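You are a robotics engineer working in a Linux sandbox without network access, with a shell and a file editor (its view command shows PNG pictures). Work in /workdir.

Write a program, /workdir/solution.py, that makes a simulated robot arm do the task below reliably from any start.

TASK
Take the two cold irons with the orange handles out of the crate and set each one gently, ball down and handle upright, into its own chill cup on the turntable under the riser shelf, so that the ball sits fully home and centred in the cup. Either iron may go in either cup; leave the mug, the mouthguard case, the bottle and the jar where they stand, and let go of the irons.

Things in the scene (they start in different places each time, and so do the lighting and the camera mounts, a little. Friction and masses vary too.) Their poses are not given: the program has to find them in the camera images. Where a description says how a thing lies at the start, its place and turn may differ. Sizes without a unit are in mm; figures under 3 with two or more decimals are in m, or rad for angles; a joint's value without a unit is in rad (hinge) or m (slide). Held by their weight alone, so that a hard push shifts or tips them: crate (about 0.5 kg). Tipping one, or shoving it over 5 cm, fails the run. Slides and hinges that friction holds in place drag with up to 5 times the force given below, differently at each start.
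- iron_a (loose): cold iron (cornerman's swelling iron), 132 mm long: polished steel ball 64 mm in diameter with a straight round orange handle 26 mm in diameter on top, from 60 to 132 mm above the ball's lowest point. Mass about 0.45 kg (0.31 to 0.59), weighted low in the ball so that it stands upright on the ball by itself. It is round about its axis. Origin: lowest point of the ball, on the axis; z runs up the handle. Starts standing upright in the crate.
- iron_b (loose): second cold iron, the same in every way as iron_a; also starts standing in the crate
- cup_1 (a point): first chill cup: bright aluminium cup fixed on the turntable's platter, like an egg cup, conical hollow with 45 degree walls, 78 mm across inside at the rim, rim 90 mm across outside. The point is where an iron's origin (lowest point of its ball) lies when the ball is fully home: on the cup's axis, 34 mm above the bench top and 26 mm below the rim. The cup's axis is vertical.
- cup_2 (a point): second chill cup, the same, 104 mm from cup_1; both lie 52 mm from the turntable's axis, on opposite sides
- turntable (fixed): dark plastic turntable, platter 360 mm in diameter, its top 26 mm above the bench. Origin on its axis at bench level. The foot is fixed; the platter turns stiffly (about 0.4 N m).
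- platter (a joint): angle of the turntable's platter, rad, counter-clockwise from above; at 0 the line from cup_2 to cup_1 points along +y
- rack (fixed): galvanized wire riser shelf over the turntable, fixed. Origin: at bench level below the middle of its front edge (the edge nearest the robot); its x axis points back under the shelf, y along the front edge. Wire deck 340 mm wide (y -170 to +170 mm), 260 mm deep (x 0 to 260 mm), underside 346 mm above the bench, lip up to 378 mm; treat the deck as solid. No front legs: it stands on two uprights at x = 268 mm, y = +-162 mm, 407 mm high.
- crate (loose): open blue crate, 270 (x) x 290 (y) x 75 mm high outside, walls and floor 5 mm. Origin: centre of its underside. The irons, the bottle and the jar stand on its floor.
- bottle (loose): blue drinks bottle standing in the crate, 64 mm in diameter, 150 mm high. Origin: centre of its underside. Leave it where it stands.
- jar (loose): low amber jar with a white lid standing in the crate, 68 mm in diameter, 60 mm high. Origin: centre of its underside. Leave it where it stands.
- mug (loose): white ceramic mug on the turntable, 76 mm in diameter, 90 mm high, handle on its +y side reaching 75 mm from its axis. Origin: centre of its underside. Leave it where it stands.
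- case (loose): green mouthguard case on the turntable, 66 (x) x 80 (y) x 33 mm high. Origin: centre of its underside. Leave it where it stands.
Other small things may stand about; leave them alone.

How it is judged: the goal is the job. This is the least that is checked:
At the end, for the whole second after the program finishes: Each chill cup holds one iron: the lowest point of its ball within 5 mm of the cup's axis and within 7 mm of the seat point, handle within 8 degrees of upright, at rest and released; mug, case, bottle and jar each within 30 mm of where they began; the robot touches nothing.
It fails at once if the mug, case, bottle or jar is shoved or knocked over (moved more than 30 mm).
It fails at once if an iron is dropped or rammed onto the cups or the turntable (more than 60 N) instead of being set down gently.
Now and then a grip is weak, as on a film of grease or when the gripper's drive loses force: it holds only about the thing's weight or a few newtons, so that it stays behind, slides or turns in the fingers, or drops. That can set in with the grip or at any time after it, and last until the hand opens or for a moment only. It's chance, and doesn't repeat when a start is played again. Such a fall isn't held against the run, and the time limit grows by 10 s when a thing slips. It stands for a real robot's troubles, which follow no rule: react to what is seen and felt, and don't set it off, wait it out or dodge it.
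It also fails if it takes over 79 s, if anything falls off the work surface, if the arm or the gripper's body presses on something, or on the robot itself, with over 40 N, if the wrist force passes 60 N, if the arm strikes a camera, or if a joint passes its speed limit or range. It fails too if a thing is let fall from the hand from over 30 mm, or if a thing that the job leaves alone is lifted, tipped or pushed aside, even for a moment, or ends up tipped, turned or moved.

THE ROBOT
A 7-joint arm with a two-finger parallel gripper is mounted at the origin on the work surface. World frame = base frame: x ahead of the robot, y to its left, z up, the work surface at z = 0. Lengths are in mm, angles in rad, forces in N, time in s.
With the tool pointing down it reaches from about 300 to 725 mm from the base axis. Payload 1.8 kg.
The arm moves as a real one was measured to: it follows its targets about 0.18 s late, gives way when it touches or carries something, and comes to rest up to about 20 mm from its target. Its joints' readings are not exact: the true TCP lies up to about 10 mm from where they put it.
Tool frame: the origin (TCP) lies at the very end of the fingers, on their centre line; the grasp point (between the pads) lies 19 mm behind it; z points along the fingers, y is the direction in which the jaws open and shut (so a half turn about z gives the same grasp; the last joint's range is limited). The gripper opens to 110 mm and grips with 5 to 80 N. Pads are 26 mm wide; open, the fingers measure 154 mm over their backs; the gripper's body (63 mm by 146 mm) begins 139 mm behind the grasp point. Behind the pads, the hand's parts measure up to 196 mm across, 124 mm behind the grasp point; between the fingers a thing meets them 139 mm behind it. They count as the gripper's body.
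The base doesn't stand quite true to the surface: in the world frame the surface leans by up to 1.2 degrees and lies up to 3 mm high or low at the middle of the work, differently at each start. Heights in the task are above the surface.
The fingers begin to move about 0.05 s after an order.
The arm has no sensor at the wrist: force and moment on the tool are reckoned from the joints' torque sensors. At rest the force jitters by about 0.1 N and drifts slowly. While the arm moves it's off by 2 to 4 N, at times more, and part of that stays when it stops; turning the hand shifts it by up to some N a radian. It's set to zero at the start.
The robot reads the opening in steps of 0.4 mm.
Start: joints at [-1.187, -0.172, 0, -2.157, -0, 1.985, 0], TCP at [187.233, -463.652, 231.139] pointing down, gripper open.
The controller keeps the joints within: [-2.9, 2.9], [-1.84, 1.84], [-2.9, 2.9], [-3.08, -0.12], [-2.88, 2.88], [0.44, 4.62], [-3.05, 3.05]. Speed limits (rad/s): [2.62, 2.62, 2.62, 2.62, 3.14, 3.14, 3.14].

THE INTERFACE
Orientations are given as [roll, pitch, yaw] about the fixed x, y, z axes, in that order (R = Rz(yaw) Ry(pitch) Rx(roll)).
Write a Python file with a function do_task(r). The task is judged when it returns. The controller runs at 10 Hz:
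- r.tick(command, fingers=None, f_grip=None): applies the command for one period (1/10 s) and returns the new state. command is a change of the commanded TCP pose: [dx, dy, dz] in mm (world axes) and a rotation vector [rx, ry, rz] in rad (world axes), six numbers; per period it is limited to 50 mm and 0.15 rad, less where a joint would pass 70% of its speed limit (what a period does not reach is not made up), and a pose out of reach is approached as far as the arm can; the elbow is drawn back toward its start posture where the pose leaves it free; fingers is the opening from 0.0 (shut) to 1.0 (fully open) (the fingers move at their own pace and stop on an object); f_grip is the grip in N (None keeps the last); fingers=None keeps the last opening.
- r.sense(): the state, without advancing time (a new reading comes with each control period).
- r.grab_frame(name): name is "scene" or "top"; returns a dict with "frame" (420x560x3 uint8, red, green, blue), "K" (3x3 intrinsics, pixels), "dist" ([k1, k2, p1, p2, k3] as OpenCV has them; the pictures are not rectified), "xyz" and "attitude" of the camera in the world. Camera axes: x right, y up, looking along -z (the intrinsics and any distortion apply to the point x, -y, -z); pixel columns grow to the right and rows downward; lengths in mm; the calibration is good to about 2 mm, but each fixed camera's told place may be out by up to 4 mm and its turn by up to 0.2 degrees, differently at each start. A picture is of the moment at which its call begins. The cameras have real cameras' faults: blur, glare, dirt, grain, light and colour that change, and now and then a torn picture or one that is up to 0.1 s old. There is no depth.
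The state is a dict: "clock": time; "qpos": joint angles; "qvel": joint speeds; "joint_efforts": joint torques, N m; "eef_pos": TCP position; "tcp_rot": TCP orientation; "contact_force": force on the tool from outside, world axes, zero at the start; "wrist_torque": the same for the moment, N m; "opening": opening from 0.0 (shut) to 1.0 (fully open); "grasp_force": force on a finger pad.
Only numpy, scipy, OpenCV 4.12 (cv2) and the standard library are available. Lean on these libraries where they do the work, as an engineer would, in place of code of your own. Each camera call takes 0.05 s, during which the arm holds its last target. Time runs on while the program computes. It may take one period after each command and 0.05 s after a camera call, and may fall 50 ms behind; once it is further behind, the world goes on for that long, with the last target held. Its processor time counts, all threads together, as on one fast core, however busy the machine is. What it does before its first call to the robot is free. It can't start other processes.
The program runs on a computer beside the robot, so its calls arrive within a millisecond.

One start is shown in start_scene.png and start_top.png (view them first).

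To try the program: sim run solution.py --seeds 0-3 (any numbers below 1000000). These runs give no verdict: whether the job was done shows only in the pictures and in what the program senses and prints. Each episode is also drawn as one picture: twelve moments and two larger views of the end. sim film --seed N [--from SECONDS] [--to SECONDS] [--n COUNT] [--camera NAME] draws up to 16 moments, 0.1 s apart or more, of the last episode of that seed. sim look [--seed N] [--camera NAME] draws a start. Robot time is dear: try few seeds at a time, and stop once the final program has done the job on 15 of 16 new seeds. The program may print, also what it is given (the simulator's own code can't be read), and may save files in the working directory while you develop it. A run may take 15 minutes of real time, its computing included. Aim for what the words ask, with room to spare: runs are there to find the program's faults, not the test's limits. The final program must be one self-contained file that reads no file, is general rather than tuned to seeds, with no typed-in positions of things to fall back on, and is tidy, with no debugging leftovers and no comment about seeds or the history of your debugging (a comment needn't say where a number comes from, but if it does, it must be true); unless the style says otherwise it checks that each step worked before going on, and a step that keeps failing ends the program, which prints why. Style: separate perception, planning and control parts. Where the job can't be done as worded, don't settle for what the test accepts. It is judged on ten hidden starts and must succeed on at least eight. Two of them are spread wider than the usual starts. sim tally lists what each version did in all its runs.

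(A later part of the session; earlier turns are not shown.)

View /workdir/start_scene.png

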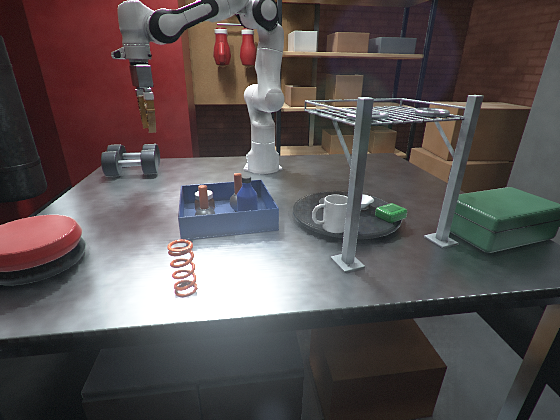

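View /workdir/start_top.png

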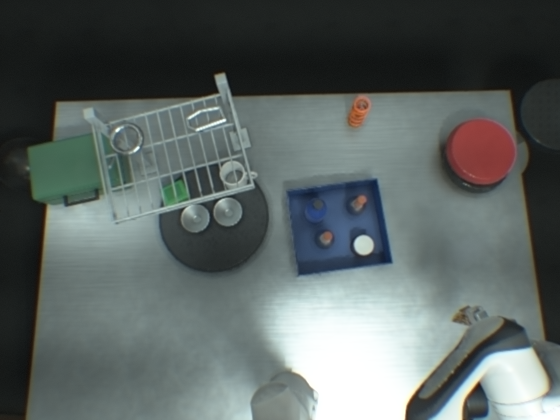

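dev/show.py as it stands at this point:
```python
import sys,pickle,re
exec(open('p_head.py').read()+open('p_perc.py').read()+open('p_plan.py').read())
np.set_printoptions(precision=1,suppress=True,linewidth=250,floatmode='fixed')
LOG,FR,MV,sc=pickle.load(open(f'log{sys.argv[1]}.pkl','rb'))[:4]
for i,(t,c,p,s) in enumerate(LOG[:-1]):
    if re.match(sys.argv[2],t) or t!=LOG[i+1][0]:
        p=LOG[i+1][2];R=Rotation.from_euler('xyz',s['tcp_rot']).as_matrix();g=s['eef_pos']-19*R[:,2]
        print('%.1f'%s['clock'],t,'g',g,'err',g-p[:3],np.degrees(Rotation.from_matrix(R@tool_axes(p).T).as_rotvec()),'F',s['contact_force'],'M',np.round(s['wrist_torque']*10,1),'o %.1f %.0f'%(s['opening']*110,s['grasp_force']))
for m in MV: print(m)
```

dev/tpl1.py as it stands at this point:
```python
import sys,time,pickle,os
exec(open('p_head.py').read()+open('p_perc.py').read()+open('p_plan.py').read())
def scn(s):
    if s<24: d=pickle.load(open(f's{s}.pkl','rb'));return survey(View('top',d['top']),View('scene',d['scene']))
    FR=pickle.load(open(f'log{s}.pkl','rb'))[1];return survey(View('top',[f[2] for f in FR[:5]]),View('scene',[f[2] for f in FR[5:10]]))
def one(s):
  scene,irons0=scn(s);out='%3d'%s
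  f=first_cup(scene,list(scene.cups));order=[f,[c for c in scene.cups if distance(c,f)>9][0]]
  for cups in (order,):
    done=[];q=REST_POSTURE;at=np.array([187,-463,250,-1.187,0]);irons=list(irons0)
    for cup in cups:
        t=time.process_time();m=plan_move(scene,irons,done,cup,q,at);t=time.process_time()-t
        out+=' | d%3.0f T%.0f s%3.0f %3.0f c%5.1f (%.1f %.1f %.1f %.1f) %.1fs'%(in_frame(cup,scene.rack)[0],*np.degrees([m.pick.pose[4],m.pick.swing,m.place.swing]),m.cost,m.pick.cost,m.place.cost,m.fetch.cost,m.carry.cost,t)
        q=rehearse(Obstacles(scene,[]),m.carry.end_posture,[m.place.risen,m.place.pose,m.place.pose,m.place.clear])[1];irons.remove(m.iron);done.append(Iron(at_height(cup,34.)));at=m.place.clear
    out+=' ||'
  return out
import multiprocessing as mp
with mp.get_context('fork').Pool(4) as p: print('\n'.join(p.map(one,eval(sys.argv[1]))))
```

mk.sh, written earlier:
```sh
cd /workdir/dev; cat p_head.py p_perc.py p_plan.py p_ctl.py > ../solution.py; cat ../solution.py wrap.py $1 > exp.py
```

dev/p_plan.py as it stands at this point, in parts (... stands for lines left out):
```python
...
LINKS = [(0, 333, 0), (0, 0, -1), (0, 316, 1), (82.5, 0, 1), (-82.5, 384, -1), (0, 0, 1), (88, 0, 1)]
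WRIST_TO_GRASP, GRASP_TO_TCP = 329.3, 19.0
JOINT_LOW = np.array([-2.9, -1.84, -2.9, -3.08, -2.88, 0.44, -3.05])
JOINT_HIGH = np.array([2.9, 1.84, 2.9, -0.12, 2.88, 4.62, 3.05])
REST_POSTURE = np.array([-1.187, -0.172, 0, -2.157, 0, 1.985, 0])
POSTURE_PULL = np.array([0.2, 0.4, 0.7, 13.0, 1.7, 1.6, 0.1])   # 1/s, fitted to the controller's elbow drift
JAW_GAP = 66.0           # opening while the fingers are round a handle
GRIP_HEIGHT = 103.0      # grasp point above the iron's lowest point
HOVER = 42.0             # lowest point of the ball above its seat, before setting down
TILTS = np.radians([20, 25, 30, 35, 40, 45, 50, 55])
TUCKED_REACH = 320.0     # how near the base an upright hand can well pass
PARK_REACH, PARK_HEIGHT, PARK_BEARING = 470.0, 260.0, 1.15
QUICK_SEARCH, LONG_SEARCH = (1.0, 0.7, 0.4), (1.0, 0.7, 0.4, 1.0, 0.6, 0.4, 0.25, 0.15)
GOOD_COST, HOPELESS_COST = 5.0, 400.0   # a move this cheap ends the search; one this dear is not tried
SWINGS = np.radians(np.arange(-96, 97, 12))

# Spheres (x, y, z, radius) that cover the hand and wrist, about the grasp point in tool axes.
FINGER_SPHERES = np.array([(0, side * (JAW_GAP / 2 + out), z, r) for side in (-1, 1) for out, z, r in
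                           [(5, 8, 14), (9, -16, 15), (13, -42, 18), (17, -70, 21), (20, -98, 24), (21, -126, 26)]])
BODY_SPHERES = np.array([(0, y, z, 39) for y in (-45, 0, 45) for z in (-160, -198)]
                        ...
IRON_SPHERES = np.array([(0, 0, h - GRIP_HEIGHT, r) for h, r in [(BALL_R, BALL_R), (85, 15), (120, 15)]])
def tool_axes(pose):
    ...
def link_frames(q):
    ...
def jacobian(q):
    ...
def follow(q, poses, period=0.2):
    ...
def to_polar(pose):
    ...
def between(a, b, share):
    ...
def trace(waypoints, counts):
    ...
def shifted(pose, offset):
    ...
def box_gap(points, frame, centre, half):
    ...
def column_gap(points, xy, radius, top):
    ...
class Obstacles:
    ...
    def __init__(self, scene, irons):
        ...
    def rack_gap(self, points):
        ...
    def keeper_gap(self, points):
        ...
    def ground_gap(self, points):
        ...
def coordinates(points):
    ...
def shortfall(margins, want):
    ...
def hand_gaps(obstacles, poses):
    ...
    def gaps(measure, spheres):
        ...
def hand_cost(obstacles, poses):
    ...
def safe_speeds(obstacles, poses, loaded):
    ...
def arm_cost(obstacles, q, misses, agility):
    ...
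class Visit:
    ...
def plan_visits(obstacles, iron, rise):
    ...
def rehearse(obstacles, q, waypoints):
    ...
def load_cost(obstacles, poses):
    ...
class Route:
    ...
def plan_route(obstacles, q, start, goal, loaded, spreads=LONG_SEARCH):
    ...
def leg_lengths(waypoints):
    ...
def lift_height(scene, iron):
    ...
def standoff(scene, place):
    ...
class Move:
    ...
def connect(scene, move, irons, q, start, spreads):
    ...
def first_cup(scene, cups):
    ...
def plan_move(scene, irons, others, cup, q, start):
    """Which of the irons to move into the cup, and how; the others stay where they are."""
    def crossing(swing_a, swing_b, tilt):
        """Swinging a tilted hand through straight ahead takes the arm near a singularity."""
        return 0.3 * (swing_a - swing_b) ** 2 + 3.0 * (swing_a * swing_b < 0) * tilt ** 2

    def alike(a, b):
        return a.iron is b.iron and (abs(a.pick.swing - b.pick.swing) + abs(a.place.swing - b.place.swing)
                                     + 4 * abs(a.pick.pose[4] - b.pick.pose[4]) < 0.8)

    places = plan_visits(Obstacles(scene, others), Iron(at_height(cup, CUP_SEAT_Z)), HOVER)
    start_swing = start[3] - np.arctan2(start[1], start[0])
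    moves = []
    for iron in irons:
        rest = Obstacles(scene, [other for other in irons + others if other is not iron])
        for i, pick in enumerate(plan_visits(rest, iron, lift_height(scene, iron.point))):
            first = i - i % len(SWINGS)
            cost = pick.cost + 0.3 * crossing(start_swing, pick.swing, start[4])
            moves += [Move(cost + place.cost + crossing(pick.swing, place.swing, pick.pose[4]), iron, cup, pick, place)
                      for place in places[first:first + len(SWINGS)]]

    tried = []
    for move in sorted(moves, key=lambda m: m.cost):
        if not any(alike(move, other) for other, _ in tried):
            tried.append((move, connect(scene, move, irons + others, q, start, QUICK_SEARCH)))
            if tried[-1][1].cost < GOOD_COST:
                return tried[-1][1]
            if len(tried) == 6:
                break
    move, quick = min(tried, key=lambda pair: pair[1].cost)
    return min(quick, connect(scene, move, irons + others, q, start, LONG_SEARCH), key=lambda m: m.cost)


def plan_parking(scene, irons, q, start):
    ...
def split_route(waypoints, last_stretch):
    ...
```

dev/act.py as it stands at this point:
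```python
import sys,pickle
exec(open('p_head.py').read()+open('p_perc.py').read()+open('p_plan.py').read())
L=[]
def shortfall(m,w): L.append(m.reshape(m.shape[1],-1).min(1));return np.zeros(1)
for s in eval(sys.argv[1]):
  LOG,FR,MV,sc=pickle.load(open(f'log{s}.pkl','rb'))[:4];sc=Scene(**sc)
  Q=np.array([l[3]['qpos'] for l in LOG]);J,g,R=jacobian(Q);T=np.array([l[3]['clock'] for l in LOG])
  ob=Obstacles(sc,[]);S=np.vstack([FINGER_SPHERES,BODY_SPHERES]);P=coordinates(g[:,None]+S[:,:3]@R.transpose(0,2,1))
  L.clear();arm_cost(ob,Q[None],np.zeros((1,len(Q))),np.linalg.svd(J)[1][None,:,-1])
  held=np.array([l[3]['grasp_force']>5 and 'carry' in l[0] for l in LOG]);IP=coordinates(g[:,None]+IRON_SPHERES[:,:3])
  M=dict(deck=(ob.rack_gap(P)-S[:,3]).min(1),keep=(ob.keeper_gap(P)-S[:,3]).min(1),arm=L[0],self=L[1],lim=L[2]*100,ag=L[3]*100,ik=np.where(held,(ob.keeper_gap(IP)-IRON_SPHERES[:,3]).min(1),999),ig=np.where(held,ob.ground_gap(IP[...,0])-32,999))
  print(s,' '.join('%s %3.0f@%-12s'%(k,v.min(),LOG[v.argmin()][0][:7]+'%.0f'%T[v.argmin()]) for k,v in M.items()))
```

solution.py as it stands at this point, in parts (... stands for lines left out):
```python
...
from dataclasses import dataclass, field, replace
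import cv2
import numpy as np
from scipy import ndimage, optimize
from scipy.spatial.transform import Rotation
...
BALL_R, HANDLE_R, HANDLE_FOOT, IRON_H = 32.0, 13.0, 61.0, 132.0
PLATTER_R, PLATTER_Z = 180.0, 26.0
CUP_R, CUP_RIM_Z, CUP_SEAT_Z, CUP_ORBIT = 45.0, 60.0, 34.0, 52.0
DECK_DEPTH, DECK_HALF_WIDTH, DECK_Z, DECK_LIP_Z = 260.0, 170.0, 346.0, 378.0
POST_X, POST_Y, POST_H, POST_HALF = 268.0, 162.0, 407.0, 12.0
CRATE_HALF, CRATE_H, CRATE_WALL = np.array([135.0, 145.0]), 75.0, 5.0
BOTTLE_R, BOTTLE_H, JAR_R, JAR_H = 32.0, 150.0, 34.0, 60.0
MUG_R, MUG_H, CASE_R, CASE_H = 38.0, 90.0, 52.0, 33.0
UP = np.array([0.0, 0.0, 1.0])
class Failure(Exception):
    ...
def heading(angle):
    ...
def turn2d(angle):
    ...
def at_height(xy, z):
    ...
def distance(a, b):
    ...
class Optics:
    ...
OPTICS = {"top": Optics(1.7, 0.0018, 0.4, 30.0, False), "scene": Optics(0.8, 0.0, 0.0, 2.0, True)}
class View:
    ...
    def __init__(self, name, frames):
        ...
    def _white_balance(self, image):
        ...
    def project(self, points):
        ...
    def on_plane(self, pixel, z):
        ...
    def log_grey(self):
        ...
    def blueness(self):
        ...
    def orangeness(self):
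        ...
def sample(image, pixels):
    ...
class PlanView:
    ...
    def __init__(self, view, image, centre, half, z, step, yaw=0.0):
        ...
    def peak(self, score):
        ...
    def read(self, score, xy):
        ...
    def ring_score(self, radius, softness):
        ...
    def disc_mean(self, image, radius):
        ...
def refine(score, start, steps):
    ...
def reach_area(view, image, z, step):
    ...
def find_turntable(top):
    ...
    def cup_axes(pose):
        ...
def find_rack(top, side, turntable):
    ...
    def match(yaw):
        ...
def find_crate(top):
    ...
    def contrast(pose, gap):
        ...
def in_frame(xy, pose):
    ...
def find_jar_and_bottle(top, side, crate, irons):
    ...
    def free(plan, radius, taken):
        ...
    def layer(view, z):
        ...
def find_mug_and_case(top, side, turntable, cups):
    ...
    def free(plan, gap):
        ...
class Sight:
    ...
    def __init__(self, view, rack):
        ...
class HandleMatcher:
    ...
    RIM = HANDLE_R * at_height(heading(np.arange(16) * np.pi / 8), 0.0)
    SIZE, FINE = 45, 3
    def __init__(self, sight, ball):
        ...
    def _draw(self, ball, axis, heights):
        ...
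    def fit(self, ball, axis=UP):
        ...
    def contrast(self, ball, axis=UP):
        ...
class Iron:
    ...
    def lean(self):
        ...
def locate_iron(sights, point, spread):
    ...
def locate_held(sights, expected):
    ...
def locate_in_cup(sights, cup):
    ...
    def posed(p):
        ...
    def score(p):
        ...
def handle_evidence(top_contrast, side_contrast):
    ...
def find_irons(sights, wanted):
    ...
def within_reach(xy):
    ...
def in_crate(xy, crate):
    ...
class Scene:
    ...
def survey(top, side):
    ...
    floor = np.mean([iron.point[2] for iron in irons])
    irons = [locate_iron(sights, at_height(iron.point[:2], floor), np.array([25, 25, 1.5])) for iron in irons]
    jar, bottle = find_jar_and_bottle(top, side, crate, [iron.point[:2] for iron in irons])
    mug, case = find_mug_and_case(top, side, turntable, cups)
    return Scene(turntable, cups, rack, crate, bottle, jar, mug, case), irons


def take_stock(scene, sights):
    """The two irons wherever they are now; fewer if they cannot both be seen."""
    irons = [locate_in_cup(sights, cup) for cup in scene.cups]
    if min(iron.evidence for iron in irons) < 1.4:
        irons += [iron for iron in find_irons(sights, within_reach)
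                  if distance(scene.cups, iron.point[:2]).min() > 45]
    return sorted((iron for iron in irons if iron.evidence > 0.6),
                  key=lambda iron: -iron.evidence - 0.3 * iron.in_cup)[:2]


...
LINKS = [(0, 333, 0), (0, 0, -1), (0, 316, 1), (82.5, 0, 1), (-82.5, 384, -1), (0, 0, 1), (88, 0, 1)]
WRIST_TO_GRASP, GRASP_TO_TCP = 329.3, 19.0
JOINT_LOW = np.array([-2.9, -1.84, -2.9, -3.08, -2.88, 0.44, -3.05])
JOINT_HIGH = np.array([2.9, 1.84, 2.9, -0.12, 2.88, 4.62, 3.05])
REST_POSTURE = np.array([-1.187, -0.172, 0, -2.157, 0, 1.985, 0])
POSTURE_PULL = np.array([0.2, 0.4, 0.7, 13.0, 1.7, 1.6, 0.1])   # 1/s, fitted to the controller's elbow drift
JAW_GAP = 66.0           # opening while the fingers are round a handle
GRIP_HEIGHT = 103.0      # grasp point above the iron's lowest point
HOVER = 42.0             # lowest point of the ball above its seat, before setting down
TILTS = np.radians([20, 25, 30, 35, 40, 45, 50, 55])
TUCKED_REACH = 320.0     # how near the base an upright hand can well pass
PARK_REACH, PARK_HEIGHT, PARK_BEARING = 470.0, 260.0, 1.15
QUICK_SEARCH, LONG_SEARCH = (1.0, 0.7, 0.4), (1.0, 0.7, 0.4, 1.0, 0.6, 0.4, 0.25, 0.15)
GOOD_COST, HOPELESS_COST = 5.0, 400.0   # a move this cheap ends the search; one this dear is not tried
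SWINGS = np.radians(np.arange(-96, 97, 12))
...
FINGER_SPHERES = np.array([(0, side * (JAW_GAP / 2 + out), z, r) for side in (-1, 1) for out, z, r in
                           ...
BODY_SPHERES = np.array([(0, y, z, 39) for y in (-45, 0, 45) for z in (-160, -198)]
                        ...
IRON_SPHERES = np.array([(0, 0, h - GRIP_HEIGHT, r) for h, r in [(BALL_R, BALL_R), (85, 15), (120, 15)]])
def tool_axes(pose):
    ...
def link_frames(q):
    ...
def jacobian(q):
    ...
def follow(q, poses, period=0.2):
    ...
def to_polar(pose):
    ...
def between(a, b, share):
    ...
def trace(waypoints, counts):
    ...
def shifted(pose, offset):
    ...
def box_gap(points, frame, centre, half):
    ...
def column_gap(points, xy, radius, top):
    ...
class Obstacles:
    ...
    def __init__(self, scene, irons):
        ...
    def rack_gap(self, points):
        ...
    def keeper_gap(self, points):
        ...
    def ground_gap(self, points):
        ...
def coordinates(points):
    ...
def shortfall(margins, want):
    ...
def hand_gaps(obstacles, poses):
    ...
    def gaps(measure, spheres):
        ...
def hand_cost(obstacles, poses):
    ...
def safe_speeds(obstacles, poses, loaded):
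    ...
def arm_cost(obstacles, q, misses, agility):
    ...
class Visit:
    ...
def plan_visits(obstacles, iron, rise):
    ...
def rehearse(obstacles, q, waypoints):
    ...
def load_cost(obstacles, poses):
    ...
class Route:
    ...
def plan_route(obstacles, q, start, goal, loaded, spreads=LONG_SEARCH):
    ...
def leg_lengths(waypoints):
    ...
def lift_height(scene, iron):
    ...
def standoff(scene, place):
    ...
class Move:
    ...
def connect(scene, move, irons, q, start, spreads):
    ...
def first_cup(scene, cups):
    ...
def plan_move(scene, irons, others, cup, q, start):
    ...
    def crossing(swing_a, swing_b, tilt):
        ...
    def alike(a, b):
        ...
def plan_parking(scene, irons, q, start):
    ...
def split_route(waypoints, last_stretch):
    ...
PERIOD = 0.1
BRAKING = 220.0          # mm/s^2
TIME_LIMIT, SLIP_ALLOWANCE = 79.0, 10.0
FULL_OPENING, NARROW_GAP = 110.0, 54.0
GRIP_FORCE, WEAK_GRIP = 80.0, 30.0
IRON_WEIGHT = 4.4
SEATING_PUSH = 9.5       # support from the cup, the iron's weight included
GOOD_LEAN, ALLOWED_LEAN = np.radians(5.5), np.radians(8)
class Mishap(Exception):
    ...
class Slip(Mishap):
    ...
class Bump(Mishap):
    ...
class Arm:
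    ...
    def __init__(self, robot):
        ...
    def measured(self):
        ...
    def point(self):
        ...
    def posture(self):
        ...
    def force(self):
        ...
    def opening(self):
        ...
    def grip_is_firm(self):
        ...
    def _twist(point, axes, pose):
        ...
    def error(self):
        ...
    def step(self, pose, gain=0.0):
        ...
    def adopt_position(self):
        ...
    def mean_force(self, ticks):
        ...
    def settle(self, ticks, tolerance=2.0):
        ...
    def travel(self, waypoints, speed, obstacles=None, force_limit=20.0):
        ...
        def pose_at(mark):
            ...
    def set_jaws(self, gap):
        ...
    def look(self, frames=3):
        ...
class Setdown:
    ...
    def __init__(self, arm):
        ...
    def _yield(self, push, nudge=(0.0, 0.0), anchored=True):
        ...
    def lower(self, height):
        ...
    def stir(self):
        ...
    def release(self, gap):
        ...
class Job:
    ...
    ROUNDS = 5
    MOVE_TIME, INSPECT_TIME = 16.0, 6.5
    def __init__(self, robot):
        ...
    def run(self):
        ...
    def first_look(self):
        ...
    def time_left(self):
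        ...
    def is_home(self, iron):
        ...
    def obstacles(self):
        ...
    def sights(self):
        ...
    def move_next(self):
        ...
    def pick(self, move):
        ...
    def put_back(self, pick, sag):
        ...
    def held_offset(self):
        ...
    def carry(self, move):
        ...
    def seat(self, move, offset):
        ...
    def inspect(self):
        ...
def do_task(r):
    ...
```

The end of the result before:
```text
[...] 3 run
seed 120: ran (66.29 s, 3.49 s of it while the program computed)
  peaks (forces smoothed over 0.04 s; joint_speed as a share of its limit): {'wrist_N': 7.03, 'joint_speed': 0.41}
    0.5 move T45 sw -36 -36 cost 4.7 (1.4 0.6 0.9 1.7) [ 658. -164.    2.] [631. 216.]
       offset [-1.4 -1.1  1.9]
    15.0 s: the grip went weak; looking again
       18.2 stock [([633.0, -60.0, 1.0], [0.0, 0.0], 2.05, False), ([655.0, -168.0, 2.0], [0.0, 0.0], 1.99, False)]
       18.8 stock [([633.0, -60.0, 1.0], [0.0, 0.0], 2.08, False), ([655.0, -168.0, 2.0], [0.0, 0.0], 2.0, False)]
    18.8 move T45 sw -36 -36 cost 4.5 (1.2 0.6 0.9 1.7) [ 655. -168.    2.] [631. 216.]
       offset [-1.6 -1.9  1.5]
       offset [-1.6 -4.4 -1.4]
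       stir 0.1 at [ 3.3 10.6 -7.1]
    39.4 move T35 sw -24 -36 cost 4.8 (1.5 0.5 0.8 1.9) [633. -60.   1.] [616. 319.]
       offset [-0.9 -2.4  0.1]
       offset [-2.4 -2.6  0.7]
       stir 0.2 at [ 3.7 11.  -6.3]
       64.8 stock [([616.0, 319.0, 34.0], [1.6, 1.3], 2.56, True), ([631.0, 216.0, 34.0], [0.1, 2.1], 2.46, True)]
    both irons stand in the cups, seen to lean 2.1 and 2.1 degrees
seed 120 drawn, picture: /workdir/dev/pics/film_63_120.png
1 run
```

```bash
cd /workdir/dev; python3 show.py 118 '^3seat' | awk '$1>44 && $1<58' | cut -c1-200; python3 act.py 'list(range(113,121))'; python3 -c "
import pickle,numpy as np
L=pickle.load(open('log119.pkl','rb'))[0]
for l in L:
    v=np.abs(l[3]['qvel'])
    if v.max()>1.45: print(l[0],round(l[3]['clock'],1),np.round(l[3]['qvel'],1),np.round(l[3]['qpos'],2))"
```

```text
44.6 3pick g [ 395.4 -117.0  177.8] err [-2.4  2.7 -1.2] [-0.3 -0.7 -0.6] F [ 0.4 -2.2  0.3] M [-9.5 12.9 -2.5] o 65.9 0
44.9 3pick.settle g [ 398.1 -117.4  176.3] err [ 0.3  2.3 -2.7] [ 0.1 -0.5  0.5] F [-0.9 -1.4 -1.6] M [-7.5 14.0 -4.1] o 65.9 0
45.8 3pick g [ 397.2 -114.3  116.9] err [-0.6  5.5  8.1] [ 1.4 -0.3  0.9] F [-1.6 -1.4 -0.4] M [-11.6  11.6  -5.3] o 65.9 0
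46.7 3pick.settle g [ 398.4 -122.3  105.0] err [ 0.6 -2.6 -3.8] [-0.2  0.4 -0.0] F [-1.5 -0.7 -0.5] M [-9.7 11.9 -4.1] o 65.9 0
47.3 3pick.set_jaw g [ 399.3 -124.4  105.9] err [ 1.6 -4.7 -2.9] [-0.7  0.4 -0.2] F [-1.7 -1.4 -1.3] M [-11.8  12.7  -5.8] o 22.4 80
48.1 3pick g [ 402.0 -125.8  162.5] err [  4.2  -6.1 -16.5] [-1.1 -0.4 -0.1] F [-0.7 -0.0 -3.4] M [-13.7  18.2  -1.9] o 22.4 80
48.4 3pick.settle g [ 401.8 -123.3  185.0] err [ 4.0 -3.5  6.0] [-0.7 -1.2 -0.3] F [-1.5 -1.2 -4.4] M [-10.9  19.4  -5.1] o 22.4 80
48.8 3carry g [ 400.1 -121.4  185.0] err [ 1.0 -0.1  5.4] [-0.4 -0.8  0.0] F [-0.2 -1.8 -4.7] M [-11.6  20.7  -3.2] o 22.4 80
49.1 3carry.settle g [ 399.9 -121.7  184.9] err [ 0.8 -0.4  5.3] [-0.3 -0.7 -0.1] F [-0.1 -1.5 -4.5] M [-12.5  20.5  -2.4] o 22.4 80
50.7 3carry g [ 440.6 -177.2  182.9] err [-6.2  0.5  4.0] [0.2 0.1 1.8] F [-0.7  0.8 -3.7] M [-11.7  21.3  -1.6] o 22.4 80
50.8 3seat g [ 443.9 -179.2  181.3] err [-5.6  0.8  5.3] [0.2 0.1 0.7] F [-1.8 -0.3 -3.6] M [-10.0  20.5  -5.3] o 22.4 80
50.9 3seat g [ 446.0 -179.7  179.2] err [-7.1  3.3  7.0] [0.3 0.2 0.1] F [-0.9 -0.1 -2.8] M [-11.8  20.5  -3.1] o 22.4 80
51.0 3seat g [ 447.1 -179.9  176.2] err [-9.4  6.2  7.7] [ 0.7  0.3 -0.5] F [-1.6 -0.5 -3.0] M [-10.5  21.2  -3.7] o 22.4 80
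51.1 3seat g [ 448.7 -180.6  172.6] err [-11.4   8.4   8.0] [ 1.0  0.6 -1.0] F [-1.4 -0.7 -2.5] M [-11.4  21.4  -3.1] o 22.4 80
51.2 3seat g [ 451.6 -182.4  169.4] err [-11.6   9.4   8.0] [ 1.2  0.7 -1.3] F [-0.9 -0.7 -2.5] M [-11.1  21.3  -2.2] o 22.4 80
51.3 3seat g [ 455.3 -185.1  166.0] err [-8.3  7.0  5.2] [ 1.2  0.6 -1.3] F [-1.0 -0.6 -3.8] M [-9.1 21.4 -3.6] o 22.4 80
51.4 3seat.settle g [ 458.5 -188.1  162.5] err [-5.1  4.0  1.6] [ 1.1  0.7 -1.2] F [-1.5 -0.0 -3.6] M [-10.5  21.1  -4.0] o 22.4 80
51.5 3seat.settle g [ 460.8 -190.7  159.5] err [-2.8  1.4 -1.4] [ 1.0  0.8 -1.0] F [-1.4 -0.9 -3.9] M [-9.6 21.2 -4.6] o 22.4 80
51.6 3seat.settle g [ 462.6 -192.6  157.6] err [-1.1 -0.5 -3.2] [ 0.7  0.7 -0.8] F [-1.9 -0.6 -3.4] M [-11.1  20.6  -5.0] o 22.4 80
51.7 3seat.settle g [ 464.0 -193.7  156.9] err [ 0.4 -1.6 -3.9] [ 0.5  0.6 -0.6] F [-1.3 -0.2 -3.5] M [-10.2  21.3  -3.7] o 22.4 80
51.8 3seat.settle g [ 465.2 -194.0  157.1] err [ 1.5 -1.9 -3.8] [ 0.3  0.5 -0.3] F [-1.3 -0.2 -3.8] M [-9.4 21.6 -3.5] o 22.4 80
51.9 3seat g [ 466.0 -193.8  157.6] err [ 2.3 -1.7 -3.2] [ 0.1  0.4 -0.2] F [-1.3  0.3 -4.1] M [-8.4 21.7 -2.8] o 22.4 80
52.0 3seat g [ 466.5 -193.4  157.9] err [ 2.9 -1.2 -2.9] [ 0.1  0.3 -0.1] F [-1.1 -0.3 -4.2] M [-7.2 22.1 -2.5] o 22.4 80
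52.1 3seat g [ 466.8 -192.9  158.0] err [ 3.2 -0.8 -2.9] [0.0 0.3 0.0] F [-1.2 -0.3 -4.5] M [-7.2 22.1 -3.1] o 22.4 80
52.2 3seat.lower g [ 467.1 -192.5  158.1] err [ 3.4 -0.3 -0.3] [0.0 0.3 0.1] F [-1.2 -0.9 -4.6] M [-7.1 22.4 -3.6] o 22.4 80
52.3 3seat.lower g [ 467.6 -192.2  158.3] err [ 4.0 -0.0  2.4] [0.0 0.2 0.1] F [-1.1 -0.3 -4.2] M [-7.2 22.3 -2.7] o 22.4 80
52.4 3seat.lower g [ 468.3 -192.0  158.1] err [4.6 0.1 4.7] [ 0.0 -0.0  0.1] F [-0.9 -0.2 -4.0] M [-7.8 22.1 -2.4] o 22.4 80
52.5 3seat.lower g [ 468.5 -192.0  156.7] err [4.9 0.1 5.8] [ 0.0 -0.2  0.1] F [-1.1 -0.3 -4.4] M [-6.9 22.2 -3.0] o 22.4 80
52.6 3seat.lower g [ 468.3 -192.1  154.4] err [4.7 0.0 6.0] [ 0.1 -0.2  0.1] F [-1.3 -0.6 -3.7] M [-8.2 21.6 -3.8] o 22.4 80
52.7 3seat.lower g [ 467.9 -192.3  151.7] err [ 4.3 -0.1  5.9] [ 0.1 -0.2  0.1] F [-0.5 -0.9 -3.7] M [-8.5 22.4 -1.8] o 22.4 80
52.8 3seat.lower g [ 467.5 -192.4  149.0] err [ 3.8 -0.2  5.7] [ 0.1 -0.2  0.1] F [-1.1 -0.1 -3.3] M [-10.6  21.5  -2.9] o 22.4 80
52.9 3seat.lower g [ 467.1 -192.6  146.5] err [ 3.5 -0.4  5.6] [ 0.1 -0.1  0.1] F [-0.5 -0.8 -3.8] M [-8.9 22.4 -1.6] o 22.4 80
53.0 3seat.lower g [ 466.9 -192.7  144.1] err [ 3.3 -0.6  5.7] [ 0.1 -0.1  0.1] F [-0.7 -0.9 -3.4] M [-9.5 22.2 -2.2] o 22.4 80
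53.1 3seat.lower g [ 466.7 -192.8  141.8] err [ 3.1 -0.7  5.9] [ 0.1 -0.1  0.1] F [-0.8 -1.6 -3.3] M [-9.1 21.8 -3.1] o 22.4 80
53.2 3seat.lower g [ 466.6 -192.9  139.5] err [ 3.0 -0.8  6.1] [ 0.1 -0.1  0.1] F [-1.0 -1.0 -2.8] M [-10.8  21.0  -3.4] o 22.4 80
53.3 3seat.lower g [ 466.4 -193.0  137.2] err [ 2.8 -0.8  6.3] [ 0.1 -0.1  0.1] F [-1.1 -0.9 -2.8] M [-10.7  21.1  -3.1] o 22.4 80
53.4 3seat.lower g [ 466.2 -193.0  134.8] err [ 2.6 -0.8  6.4] [ 0.0 -0.1  0.1] F [-0.8 -0.3 -2.7] M [-11.4  21.3  -2.2] o 22.4 80
53.5 3seat.lower g [ 466.0 -193.0  132.4] err [ 2.4 -0.8  6.5] [ 0.0 -0.1  0.0] F [-1.7 -0.8 -3.9] M [-8.3 21.5 -4.5] o 22.4 80
53.6 3seat.lower g [ 465.8 -193.0  130.0] err [ 2.2 -0.8  6.6] [ 0.0 -0.1  0.0] F [-1.9 -0.6 -3.5] M [-9.2 21.0 -5.1] o 22.4 80
53.7 3seat.lower g [ 465.6 -192.9  127.5] err [ 1.9 -0.8  6.7] [ 0.0 -0.1  0.0] F [-1.4 -1.3 -3.7] M [-7.9 21.7 -4.2] o 22.4 80
53.8 3seat.lower g [ 465.3 -192.8  125.1] err [ 1.7 -0.7  6.7] [ 0.0 -0.1  0.0] F [-1.7 -1.0 -3.4] M [-9.3 21.1 -5.2] o 22.4 80
53.9 3seat.lower g [ 465.1 -192.7  122.6] err [ 1.4 -0.6  6.7] [ 0.0 -0.1  0.0] F [-1.4 -0.7 -2.9] M [-10.7  21.0  -4.3] o 22.4 80
54.0 3seat.lower g [ 464.8 -192.6  120.1] err [ 1.2 -0.4  6.8] [ 0.0 -0.1  0.0] F [-1.3 -1.2 -2.3] M [-11.7  20.6  -4.0] o 22.4 80
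54.1 3seat.lower g [ 464.7 -193.6  118.5] err [ 1.1 -1.5  7.6] [-0.1 -0.2 -0.1] F [-1.3 -1.8 -2.4] M [-9.5 19.9 -4.7] o 22.4 80
54.2 3seat.lower g [ 464.5 -194.7  117.3] err [ 0.9 -2.5  8.9] [-0.2 -0.3 -0.2] F [-1.9 -1.2 -1.8] M [-10.2  18.7  -5.9] o 22.4 80
54.3 3seat.lower g [ 464.4 -195.6  116.2] err [ 0.7 -3.5 10.3] [-0.2 -0.4 -0.3] F [-1.5 -1.9 -1.5] M [-8.9 19.1 -4.7] o 22.4 80
54.4 3seat.lower g [ 464.2 -196.6  115.1] err [ 1.3 -4.1 11.8] [-0.3 -0.5 -0.5] F [-2.2 -2.0 -0.6] M [-8.3 18.4 -4.8] o 22.4 80
54.5 3seat.lower g [ 463.9 -197.6  114.4] err [ 2.0 -4.7 13.5] [-0.4 -0.6 -0.5] F [-4.3 -0.6  2.3] M [ 2.5 16.3  1.3] o 22.4 80
54.6 3seat.release g [ 464.0 -197.6  114.4] err [ 2.5 -4.2 12.5] [-0.4 -0.7 -0.6] F [-5.2 -0.5  3.1] M [ 3.2 18.2  2.0] o 22.4 80
54.7 3seat.release g [ 464.0 -197.7  114.3] err [ 3.2 -3.9 11.2] [-0.4 -0.7 -0.6] F [-5.0  0.1  3.2] M [ 6.0 18.3  4.4] o 22.4 80
54.8 3seat.release g [ 464.0 -197.7  114.3] err [ 3.8 -3.7  9.8] [-0.4 -0.6 -0.6] F [-5.1  0.3  3.5] M [ 7.0 17.2  4.3] o 22.4 80
54.9 3seat.release g [ 463.9 -197.8  114.3] err [ 4.5 -3.6  8.3] [-0.4 -0.6 -0.6] F [-5.0  0.4  3.8] M [ 8.2 16.1  4.7] o 22.4 80
55.0 3seat.release g [ 463.9 -197.8  114.3] err [ 5.0 -3.5  6.6] [-0.4 -0.6 -0.6] F [-5.0  0.8  4.2] M [ 8.7 15.2  5.5] o 22.4 80
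55.1 3seat.release g [ 463.8 -197.8  114.3] err [ 5.4 -3.5  4.8] [-0.5 -0.6 -0.5] F [-4.2  0.8  4.0] M [ 8.0 14.1  4.5] o 22.4 80
55.2 3seat.release g [ 463.6 -197.8  114.3] err [ 5.4 -3.5  3.1] [-0.5 -0.6 -0.4] F [-2.5  0.6  1.6] M [ 6.1 12.7  1.3] o 22.4 80
55.3 3seat.release g [ 463.5 -197.7  114.3] err [ 5.5 -3.6  2.5] [-0.7 -0.5 -0.2] F [-1.5  0.3  0.5] M [ 5.2 13.5  1.3] o 22.4 80
55.4 3seat.release g [ 463.5 -197.6  114.4] err [ 5.5 -3.6  2.4] [-0.8 -0.5  0.1] F [-0.5  0.4 -0.3] M [ 4.1 13.9  1.3] o 22.4 80
55.5 3seat.release.set_jaw g [ 463.4 -197.7  114.4] err [ 5.5 -3.6  2.4] [-1.0 -0.4  0.2] F [-0.5 -0.4 -1.5] M [-1.2 15.6 -2.2] o 31.5 0
55.6 3seat.release.set_jaw g [ 462.6 -198.9  114.2] err [ 4.7 -4.8  2.3] [-1.0 -0.4  0.2] F [-1.3 -0.6 -1.3] M [-2.6 15.6 -3.2] o 59.9 0
55.7 3seat.release.set_jaw g [ 461.9 -200.0  114.1] err [ 4.0 -6.0  2.2] [-1.1 -0.4  0.1] F [-1.5 -0.6 -1.9] M [-1.7 15.8 -4.0] o 65.2 0
55.8 3seat.release.set_jaw g [ 461.7 -200.6  114.1] err [ 3.7 -6.5  2.1] [-1.1 -0.3  0.1] F [-1.4 -0.9 -1.3] M [-3.1 15.5 -3.9] o 65.9 0
55.9 3seat.release.set_jaw g [ 461.7 -200.6  114.1] err [0.0 0.0 0.0] [-1.1 -0.3  0.1] F [-1.3 -0.8 -0.9] M [-3.8 15.3 -3.5] o 65.9 0
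56.0 3seat g [ 461.7 -200.4  114.0] err [ 2.9  1.7 -3.2] [-1.1 -0.3  0.1] F [-1.4 -0.5 -0.6] M [-3.9 14.7 -3.8] o 65.9 0
56.1 3seat g [ 460.7 -201.0  113.6] err [ 7.6  4.1 -9.9] [-1.2 -0.2  0.2] F [-0.8  0.3 -0.5] M [-5.1 14.9 -2.5] o 65.9 0
56.2 3seat g [ 457.9 -203.1  113.8] err [ 11.6   5.6 -17.4] [-1.2  0.2  0.3] F [-1.2  0.1 -1.0] M [-5.4 14.7 -3.8] o 65.9 0
56.3 3seat g [ 453.7 -206.3  117.1] err [ 14.4   6.0 -21.9] [-1.1  0.5  0.5] F [-1.3  0.2 -1.4] M [-5.0 15.0 -3.5] o 65.9 0
56.4 3seat g [ 449.0 -211.1  124.1] err [ 16.7   4.6 -22.7] [-0.9  0.6  0.5] F [-1.2  0.3 -1.5] M [-4.4 15.1 -3.2] o 65.9 0
56.5 3seat g [ 443.8 -216.9  133.9] err [ 18.5   2.1 -20.7] [-0.8  0.4  0.4] F [-0.8 -0.1 -0.4] M [-6.5 14.8 -2.1] o 65.9 0
56.6 3seat g [ 438.1 -222.8  145.0] err [ 19.9  -0.7 -17.4] [-0.7  0.2  0.3] F [-1.1 -1.5 -1.4] M [-2.0 15.4 -4.4] o 65.9 0
56.7 3seat g [ 431.4 -227.8  155.8] err [ 19.3  -3.1 -13.3] [-0.6 -0.0  0.2] F [-0.2 -0.8 -0.6] M [-5.0 15.4 -1.5] o 65.9 0
56.8 3seat g [ 424.0 -231.2  165.5] err [16.3 -4.6 -8.5] [-0.5 -0.2  0.1] F [-1.0 -0.8 -0.6] M [-4.3 15.3 -2.6] o 65.9 0
56.9 3seat g [ 417.0 -233.1  173.5] err [11.2 -5.7 -2.6] [-0.4 -0.4  0.0] F [-0.8 -1.0  0.1] M [-5.8 15.6 -1.8] o 65.9 0
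113 deck  36@2pick.s21    keep  33@1pick7       arm  19@2seat.l31    self  84@2seat30      lim  21@3carry49     ag   9@1pick7       ik  44@2carry30     ig  12@2carry30    
114 deck  22@1pick11      keep  17@3pick46      arm  27@3seat.l59    self  82@1pick8       lim  11@1pick8       ag   8@1pick9       ik  24@3carry51     ig  11@2carry32    
115 deck  40@2pick24      keep  29@3pick.s42    arm  34@2seat30      self 102@3carry45     lim  18@1pick4       ag   9@3carry45     ik  47@2carry28     ig  11@3carry50    
116 deck  34@3carry47     keep  22@1pick.s6     arm  32@3seat.l50    self 138@2pick18      lim  50@2pick18      ag  10@3seat.r53    ik  40@4carry67     ig  14@4carry68    
117 deck  35@1carry10     keep  21@1pick.s6     arm  30@1seat.s15    self  87@2carry32     lim  28@2carry32     ag  12@1pick4       ik  26@2carry31     ig  13@3carry49    
118 deck  34@2pick26      keep   7@1seat.l20    arm  49@3seat.l52    self 112@1pick6       lim  21@1pick5       ag  11@2pick24      ik  43@2carry33     ig  13@1carry17    
119 deck  33@2carry36     keep  16@1seat.r20    arm  32@1seat15      self  50@2inspec38    lim   4@3inspec63    ag   5@2carry33     ik  30@1carry15     ig  13@3carry53    
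120 deck  29@3pick47      keep  13@3pick.s45    arm  30@3seat.s55    self  46@2carry29     lim  19@2carry29     ag   9@3pick47      ik  21@3carry49     ig  16@2carry32    
1carry 11.2 [ 0.2 -0.3  0.9 -0.2  1.6  0.7 -0.4] [-0.33 -0.37  0.17 -2.73  1.9   2.93 -1.98]
1carry 11.3 [-0.  -0.3  1.  -0.1  1.5  0.5 -0.3] [-0.33 -0.4   0.27 -2.74  2.05  2.99 -2.01]
2carry 32.4 [-1.6 -0.9  1.3 -0.9  1.1 -0.5 -0.8] [-1.31  0.35  1.34 -1.86  2.58  3.97 -2.52]
2carry 32.5 [-1.8 -0.7  1.7 -0.7  0.5 -0.3 -0.3] [-1.49  0.27  1.49 -1.94  2.66  3.93 -2.57]
2carry 32.6 [-1.8 -0.4  1.7 -0.6  0.  -0.2 -0. ] [-1.67  0.22  1.66 -2.    2.69  3.9  -2.59]
2carry 32.7 [-1.3 -0.1  1.5 -0.6 -0.4 -0.1  0.4] [-1.83  0.2   1.83 -2.06  2.67  3.88 -2.58]
2inspect 38.2 [ 1.6 -1.1 -1.2  1.2  0.2 -0.  -0.1] [-0.86  0.85  2.18 -2.37  2.47  4.37 -2.64]
2inspect 38.3 [ 1.7 -1.  -1.4  1.2  0.3 -0.  -0.1] [-0.69  0.75  2.04 -2.25  2.5   4.37 -2.65]
2inspect 38.4 [ 1.8 -0.8 -1.5  1.1  0.2  0.  -0.1] [-0.51  0.66  1.9  -2.14  2.52  4.37 -2.66]
2inspect 38.5 [ 1.7 -0.5 -1.4  1.   0.1  0.3  0. ] [-0.34  0.59  1.75 -2.03  2.54  4.38 -2.67]
2inspect 38.6 [ 1.5 -0.2 -1.1  0.9  0.   0.4 -0. ] [-0.18  0.56  1.63 -1.93  2.54  4.41 -2.67]
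3pick 42.2 [-1.6 -0.7  0.8 -0.8  0.6 -0.8 -0.3] [ 0.1   0.46  1.32 -1.69  2.71  4.4  -2.72]
3pick 42.3 [-1.9 -0.7  1.2 -0.8  0.5 -0.6 -0.3] [-0.08  0.39  1.42 -1.77  2.77  4.32 -2.75]
3pick 42.4 [-2.  -0.5  1.5 -0.7  0.2 -0.5 -0. ] [-0.27  0.33  1.56 -1.85  2.8   4.27 -2.77]
3pick 42.5 [-1.8 -0.3  1.6 -0.7  0.  -0.4  0.1] [-0.46  0.29  1.72 -1.91  2.81  4.22 -2.77]
3inspect 60.5 [ 1.6  1.1 -1.1 -1.1 -1.3  0.   0.5] [-0.76 -0.43  2.   -2.19  2.38  4.04 -1.07]
3inspect 61.6 [-0.5  1.   0.3 -0.2  0.   0.  -1.5] [-0.87  0.83  2.25 -2.74  1.84  4.25 -1.39]
3inspect 61.7 [-0.5  0.9  0.2 -0.1  0.2  0.  -1.6] [-0.92  0.92  2.28 -2.76  1.85  4.25 -1.55]
3inspect 61.8 [-0.4  0.8  0.2 -0.1  0.3  0.  -1.6] [-0.97  1.01  2.3  -2.77  1.87  4.25 -1.71]
3inspect 62.5 [ 1.5 -0.7 -1.   1.2  0.5  0.4 -0.4] [-0.55  0.93  2.03 -2.28  2.2   4.35 -2.31]
```

```bash
cd /workdir/dev; S='[5,11,13,21,109,113,114,119,2,12,16,18,112]'; OMP_NUM_THREADS=1 python3 tpl1.py $S; cp p_plan.py p_plan_v11.py; python3 - <<'P'
t=open('p_plan.py').read()
old=t[t.index("    tried = []\n"):t.index("    move, quick = min(tried")]
new='''    tried = []
    for move in sorted(moves, key=lambda m: m.cost):
        best = min((done.cost for _, done in tried), default=np.inf)
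        if best < GOOD_COST + 0.45 * len(tried) or best < move.cost + 2 or len(tried) == 14:
            break
        if not any(alike(move, other) for other, _ in tried):
            tried.append((move, connect(scene, move, irons + others, q, start, QUICK_SEARCH)))
'''
t=t.replace(old,new).replace("GOOD_COST, HOPELESS_COST = 5.0","GOOD_COST, HOPELESS_COST = 4.2")
t=t.replace("    return min(quick, connect(","    if quick.cost < GOOD_COST + 1:\n        return quick\n    return min(quick, connect(")
open('p_plan.py','w').write(t)
P
echo; OMP_NUM_THREADS=1 python3 tpl1.py $S
```

```text
  5 | d 55 T45 s 48  24 c 11.0 (2.8 3.7 1.5 2.1) 2.0s | d-13 T25 s 24  36 c  3.8 (0.2 0.5 1.0 2.0) 0.3s ||
 11 | d 40 T45 s-24 -48 c  6.3 (1.2 2.0 1.0 1.7) 2.0s | d 14 T40 s 84 -48 c 10.4 (1.8 0.4 1.3 2.7) 1.9s ||
 13 | d 61 T55 s-96   0 c  9.5 (1.8 2.1 1.1 2.0) 2.0s | d-13 T25 s-72  24 c  7.2 (0.4 0.6 2.6 1.1) 1.9s ||
 21 | d 35 T45 s 84 -48 c  9.1 (0.9 0.9 1.2 2.4) 1.9s | d  1 T35 s-36 -48 c  4.8 (0.2 0.3 1.2 2.9) 0.3s ||
109 | d 57 T55 s-48   0 c  6.9 (0.5 1.2 1.4 2.3) 1.9s | d-21 T25 s  0  24 c  4.4 (0.7 0.1 2.6 0.8) 0.3s ||
113 | d 44 T40 s-24 -48 c  9.8 (1.9 3.4 1.2 2.0) 1.9s | d  4 T30 s-24 -48 c  5.1 (0.2 0.8 1.2 1.8) 1.9s ||
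114 | d 52 T45 s 36  36 c 10.0 (3.2 1.4 2.6 2.1) 1.9s | d -4 T30 s 96  48 c  4.9 (1.3 0.3 1.3 1.7) 1.9s ||
119 | d 61 T50 s 36 -48 c  9.5 (0.7 1.6 0.9 2.8) 1.9s | d -7 T25 s-12 -36 c 12.1 (0.1 1.5 4.1 3.8) 2.0s ||
  2 | d 34 T50 s-48 -36 c  3.4 (0.9 0.4 0.9 0.9) 0.3s | d 14 T35 s 36 -36 c  6.3 (0.2 0.4 1.0 1.8) 1.9s ||
 12 | d 64 T50 s 48  36 c  6.2 (2.2 0.7 1.7 1.6) 2.0s | d  2 T30 s-24  36 c  6.4 (0.3 0.5 1.2 1.7) 1.9s ||
 16 | d 46 T45 s-36  36 c  6.5 (0.3 0.6 1.3 1.8) 2.0s | d  2 T55 s-84 -24 c  5.4 (1.1 0.7 1.2 0.8) 1.9s ||
 18 | d 48 T50 s-36 -36 c  4.8 (1.9 0.4 0.9 1.4) 0.4s | d 12 T35 s 24 -36 c  6.7 (1.4 0.4 1.0 1.0) 2.0s ||
112 | d 43 T50 s-24 -36 c  3.3 (0.4 0.5 1.0 1.3) 0.3s | d 11 T35 s 36 -36 c  6.6 (0.2 0.3 1.3 2.1) 1.9s ||

  5 | d 55 T45 s 48  24 c 11.0 (2.8 3.7 1.5 2.1) 3.0s | d-13 T25 s 24  36 c  3.8 (0.2 0.5 1.0 2.0) 0.3s ||
 11 | d 40 T45 s-24 -48 c  6.3 (1.2 2.0 1.0 1.7) 1.7s | d 14 T40 s 84 -48 c 10.4 (1.8 0.4 1.3 2.7) 3.0s ||
 13 | d 61 T55 s-96   0 c  9.5 (1.8 2.1 1.1 2.0) 1.5s | d-13 T25 s-72  24 c  7.2 (0.4 0.6 2.6 1.1) 2.3s ||
 21 | d 35 T45 s 84 -48 c  9.1 (0.9 0.9 1.2 2.4) 2.6s | d  1 T35 s-36 -48 c  4.8 (0.2 0.3 1.2 2.9) 0.5s ||
109 | d 57 T55 s-48   0 c  6.9 (0.5 1.2 1.4 2.3) 1.1s | d-21 T25 s  0  24 c  4.4 (0.7 0.1 2.6 0.8) 0.3s ||
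113 | d 44 T40 s-24 -48 c  9.8 (1.9 3.4 1.2 2.0) 2.8s | d  4 T30 s-24 -48 c  5.1 (0.2 0.8 1.2 1.8) 1.4s ||
114 | d 52 T45 s 36  36 c 10.0 (3.2 1.4 2.6 2.1) 1.1s | d -4 T30 s 96  48 c  4.9 (1.3 0.3 1.3 1.7) 1.5s ||
119 | d 61 T50 s 36 -48 c  9.5 (0.7 1.6 0.9 2.8) 1.9s | d -7 T25 s-12 -36 c 12.1 (0.1 1.5 4.1 3.8) 3.5s ||
  2 | d 34 T50 s-48 -36 c  3.4 (0.9 0.4 0.9 0.9) 0.3s | d 14 T35 s 36 -36 c  6.3 (0.2 0.4 1.0 1.8) 1.9s ||
 12 | d 64 T50 s 48  36 c  6.2 (2.2 0.7 1.7 1.6) 1.3s | d  2 T30 s-24  36 c  6.4 (0.3 0.5 1.2 1.7) 0.8s ||
 16 | d 46 T45 s-36  36 c  6.5 (0.3 0.6 1.3 1.8) 1.9s | d  2 T55 s-84 -24 c  5.4 (1.1 0.7 1.2 0.8) 1.2s ||
 18 | d 48 T50 s-36 -36 c  4.8 (1.9 0.4 0.9 1.4) 0.5s | d 12 T35 s 24 -36 c  6.7 (1.4 0.4 1.0 1.0) 0.8s ||
112 | d 43 T50 s-24 -36 c  3.3 (0.4 0.5 1.0 1.3) 0.3s | d 11 T35 s 36 -36 c  6.6 (0.2 0.3 1.3 2.1) 2.1s ||
```

```bash
cd /workdir/dev; cp p_plan_v11.py p_plan.py; python3 - <<'P'
t=open('p_perc.py').read()
t=t.replace('''def take_stock(scene, sights):''','''def grounded(scene, sights, iron):
    """A loose iron located anew on whatever lies under it, unless the pictures speak against that."""
    xy = iron.point[:2]
    floor = PLATTER_Z if distance(xy, scene.turntable) < PLATTER_R else CRATE_WALL * in_crate(xy, scene.crate)
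    standing = locate_iron(sights, at_height(xy, float(floor)), np.array([25, 25, 4]))
    return standing if standing.evidence > iron.evidence - 0.3 else iron


def take_stock(scene, sights):''')
t=t.replace("irons += [iron for iron in find_irons(sights, within_reach)\n                  if distance(scene.cups, iron.point[:2]).min() > 45]",
"irons += [grounded(scene, sights, iron) for iron in find_irons(sights, within_reach)\n                  if iron.evidence > 0.6 and distance(scene.cups, iron.point[:2]).min() > 45]")
open('p_perc.py','w').write(t)
P
cat > ts.py <<'P'
import sys,pickle,time
exec(open('p_head.py').read()+open('p_perc.py').read()+open('p_plan.py').read())
for s in range(113,121):
    LOG,FR,MV,sc=pickle.load(open(f'log{s}.pkl','rb'))[:4];sc=Scene(**sc)
    F=[f for f in FR if 'inspect' in f[0]][:6]
    t=time.process_time();o=take_stock(sc,[Sight(View(n,[f[2] for f in F if f[1]==n]),sc.rack) for n in('top','scene')])
    print(s,'%.2f'%(time.process_time()-t),[(np.round(i.point).tolist(),round(i.evidence,2)) for i in o])
P
python3 ts.py; sh mk.sh; awk 'length>120{print FILENAME": "FNR": "length}' ../solution.py; python3 -m pyflakes ../solution.py 2>&1 | head; python3 - <<'P'
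import re
t=open('/workdir/solution.py').read()
for n in set(re.findall(r'\b[A-Z][A-Z_]{2,}\b',t))|set(re.findall(r'def (\w+)',t)):
    if len(re.findall(r'\b'+n+r'\b',t))<2: print('once',n)
P
```

```text
113 0.22 [([590.0, -112.0, 5.0], np.float64(1.85)), ([683.0, -99.0, 7.0], np.float64(1.82))]
114 0.28 [([272.0, -55.0, 1.0], np.float64(2.17)), ([519.0, 261.0, 4.0], np.float64(1.86))]
115 0.28 [([559.0, 396.0, 4.0], np.float64(1.89)), ([386.0, 105.0, 0.0], np.float64(1.37))]
116 0.23 [([501.0, -34.0, 5.0], np.float64(2.57)), ([536.0, 65.0, 2.0], np.float64(2.54))]
117 0.24 [([636.0, 174.0, 34.0], np.float64(2.18)), ([557.0, 235.0, 29.0], np.float64(2.0))]
118 0.19 [([502.0, -287.0, 34.0], np.float64(2.53)), ([396.0, -118.0, 26.0], np.float64(1.56))]
119 0.21 [([512.0, 177.0, 34.0], np.float64(2.52)), ([420.0, 166.0, 27.0], np.float64(2.38))]
120 0.31 [([633.0, -60.0, 3.0], np.float64(2.06)), ([654.0, -167.0, 5.0], np.float64(1.98))]
once WARP_INVERSE_MAP
once TM_CCORR
once MORPH_ELLIPSE
once do_task
once INTER_AREA
once TCP
```

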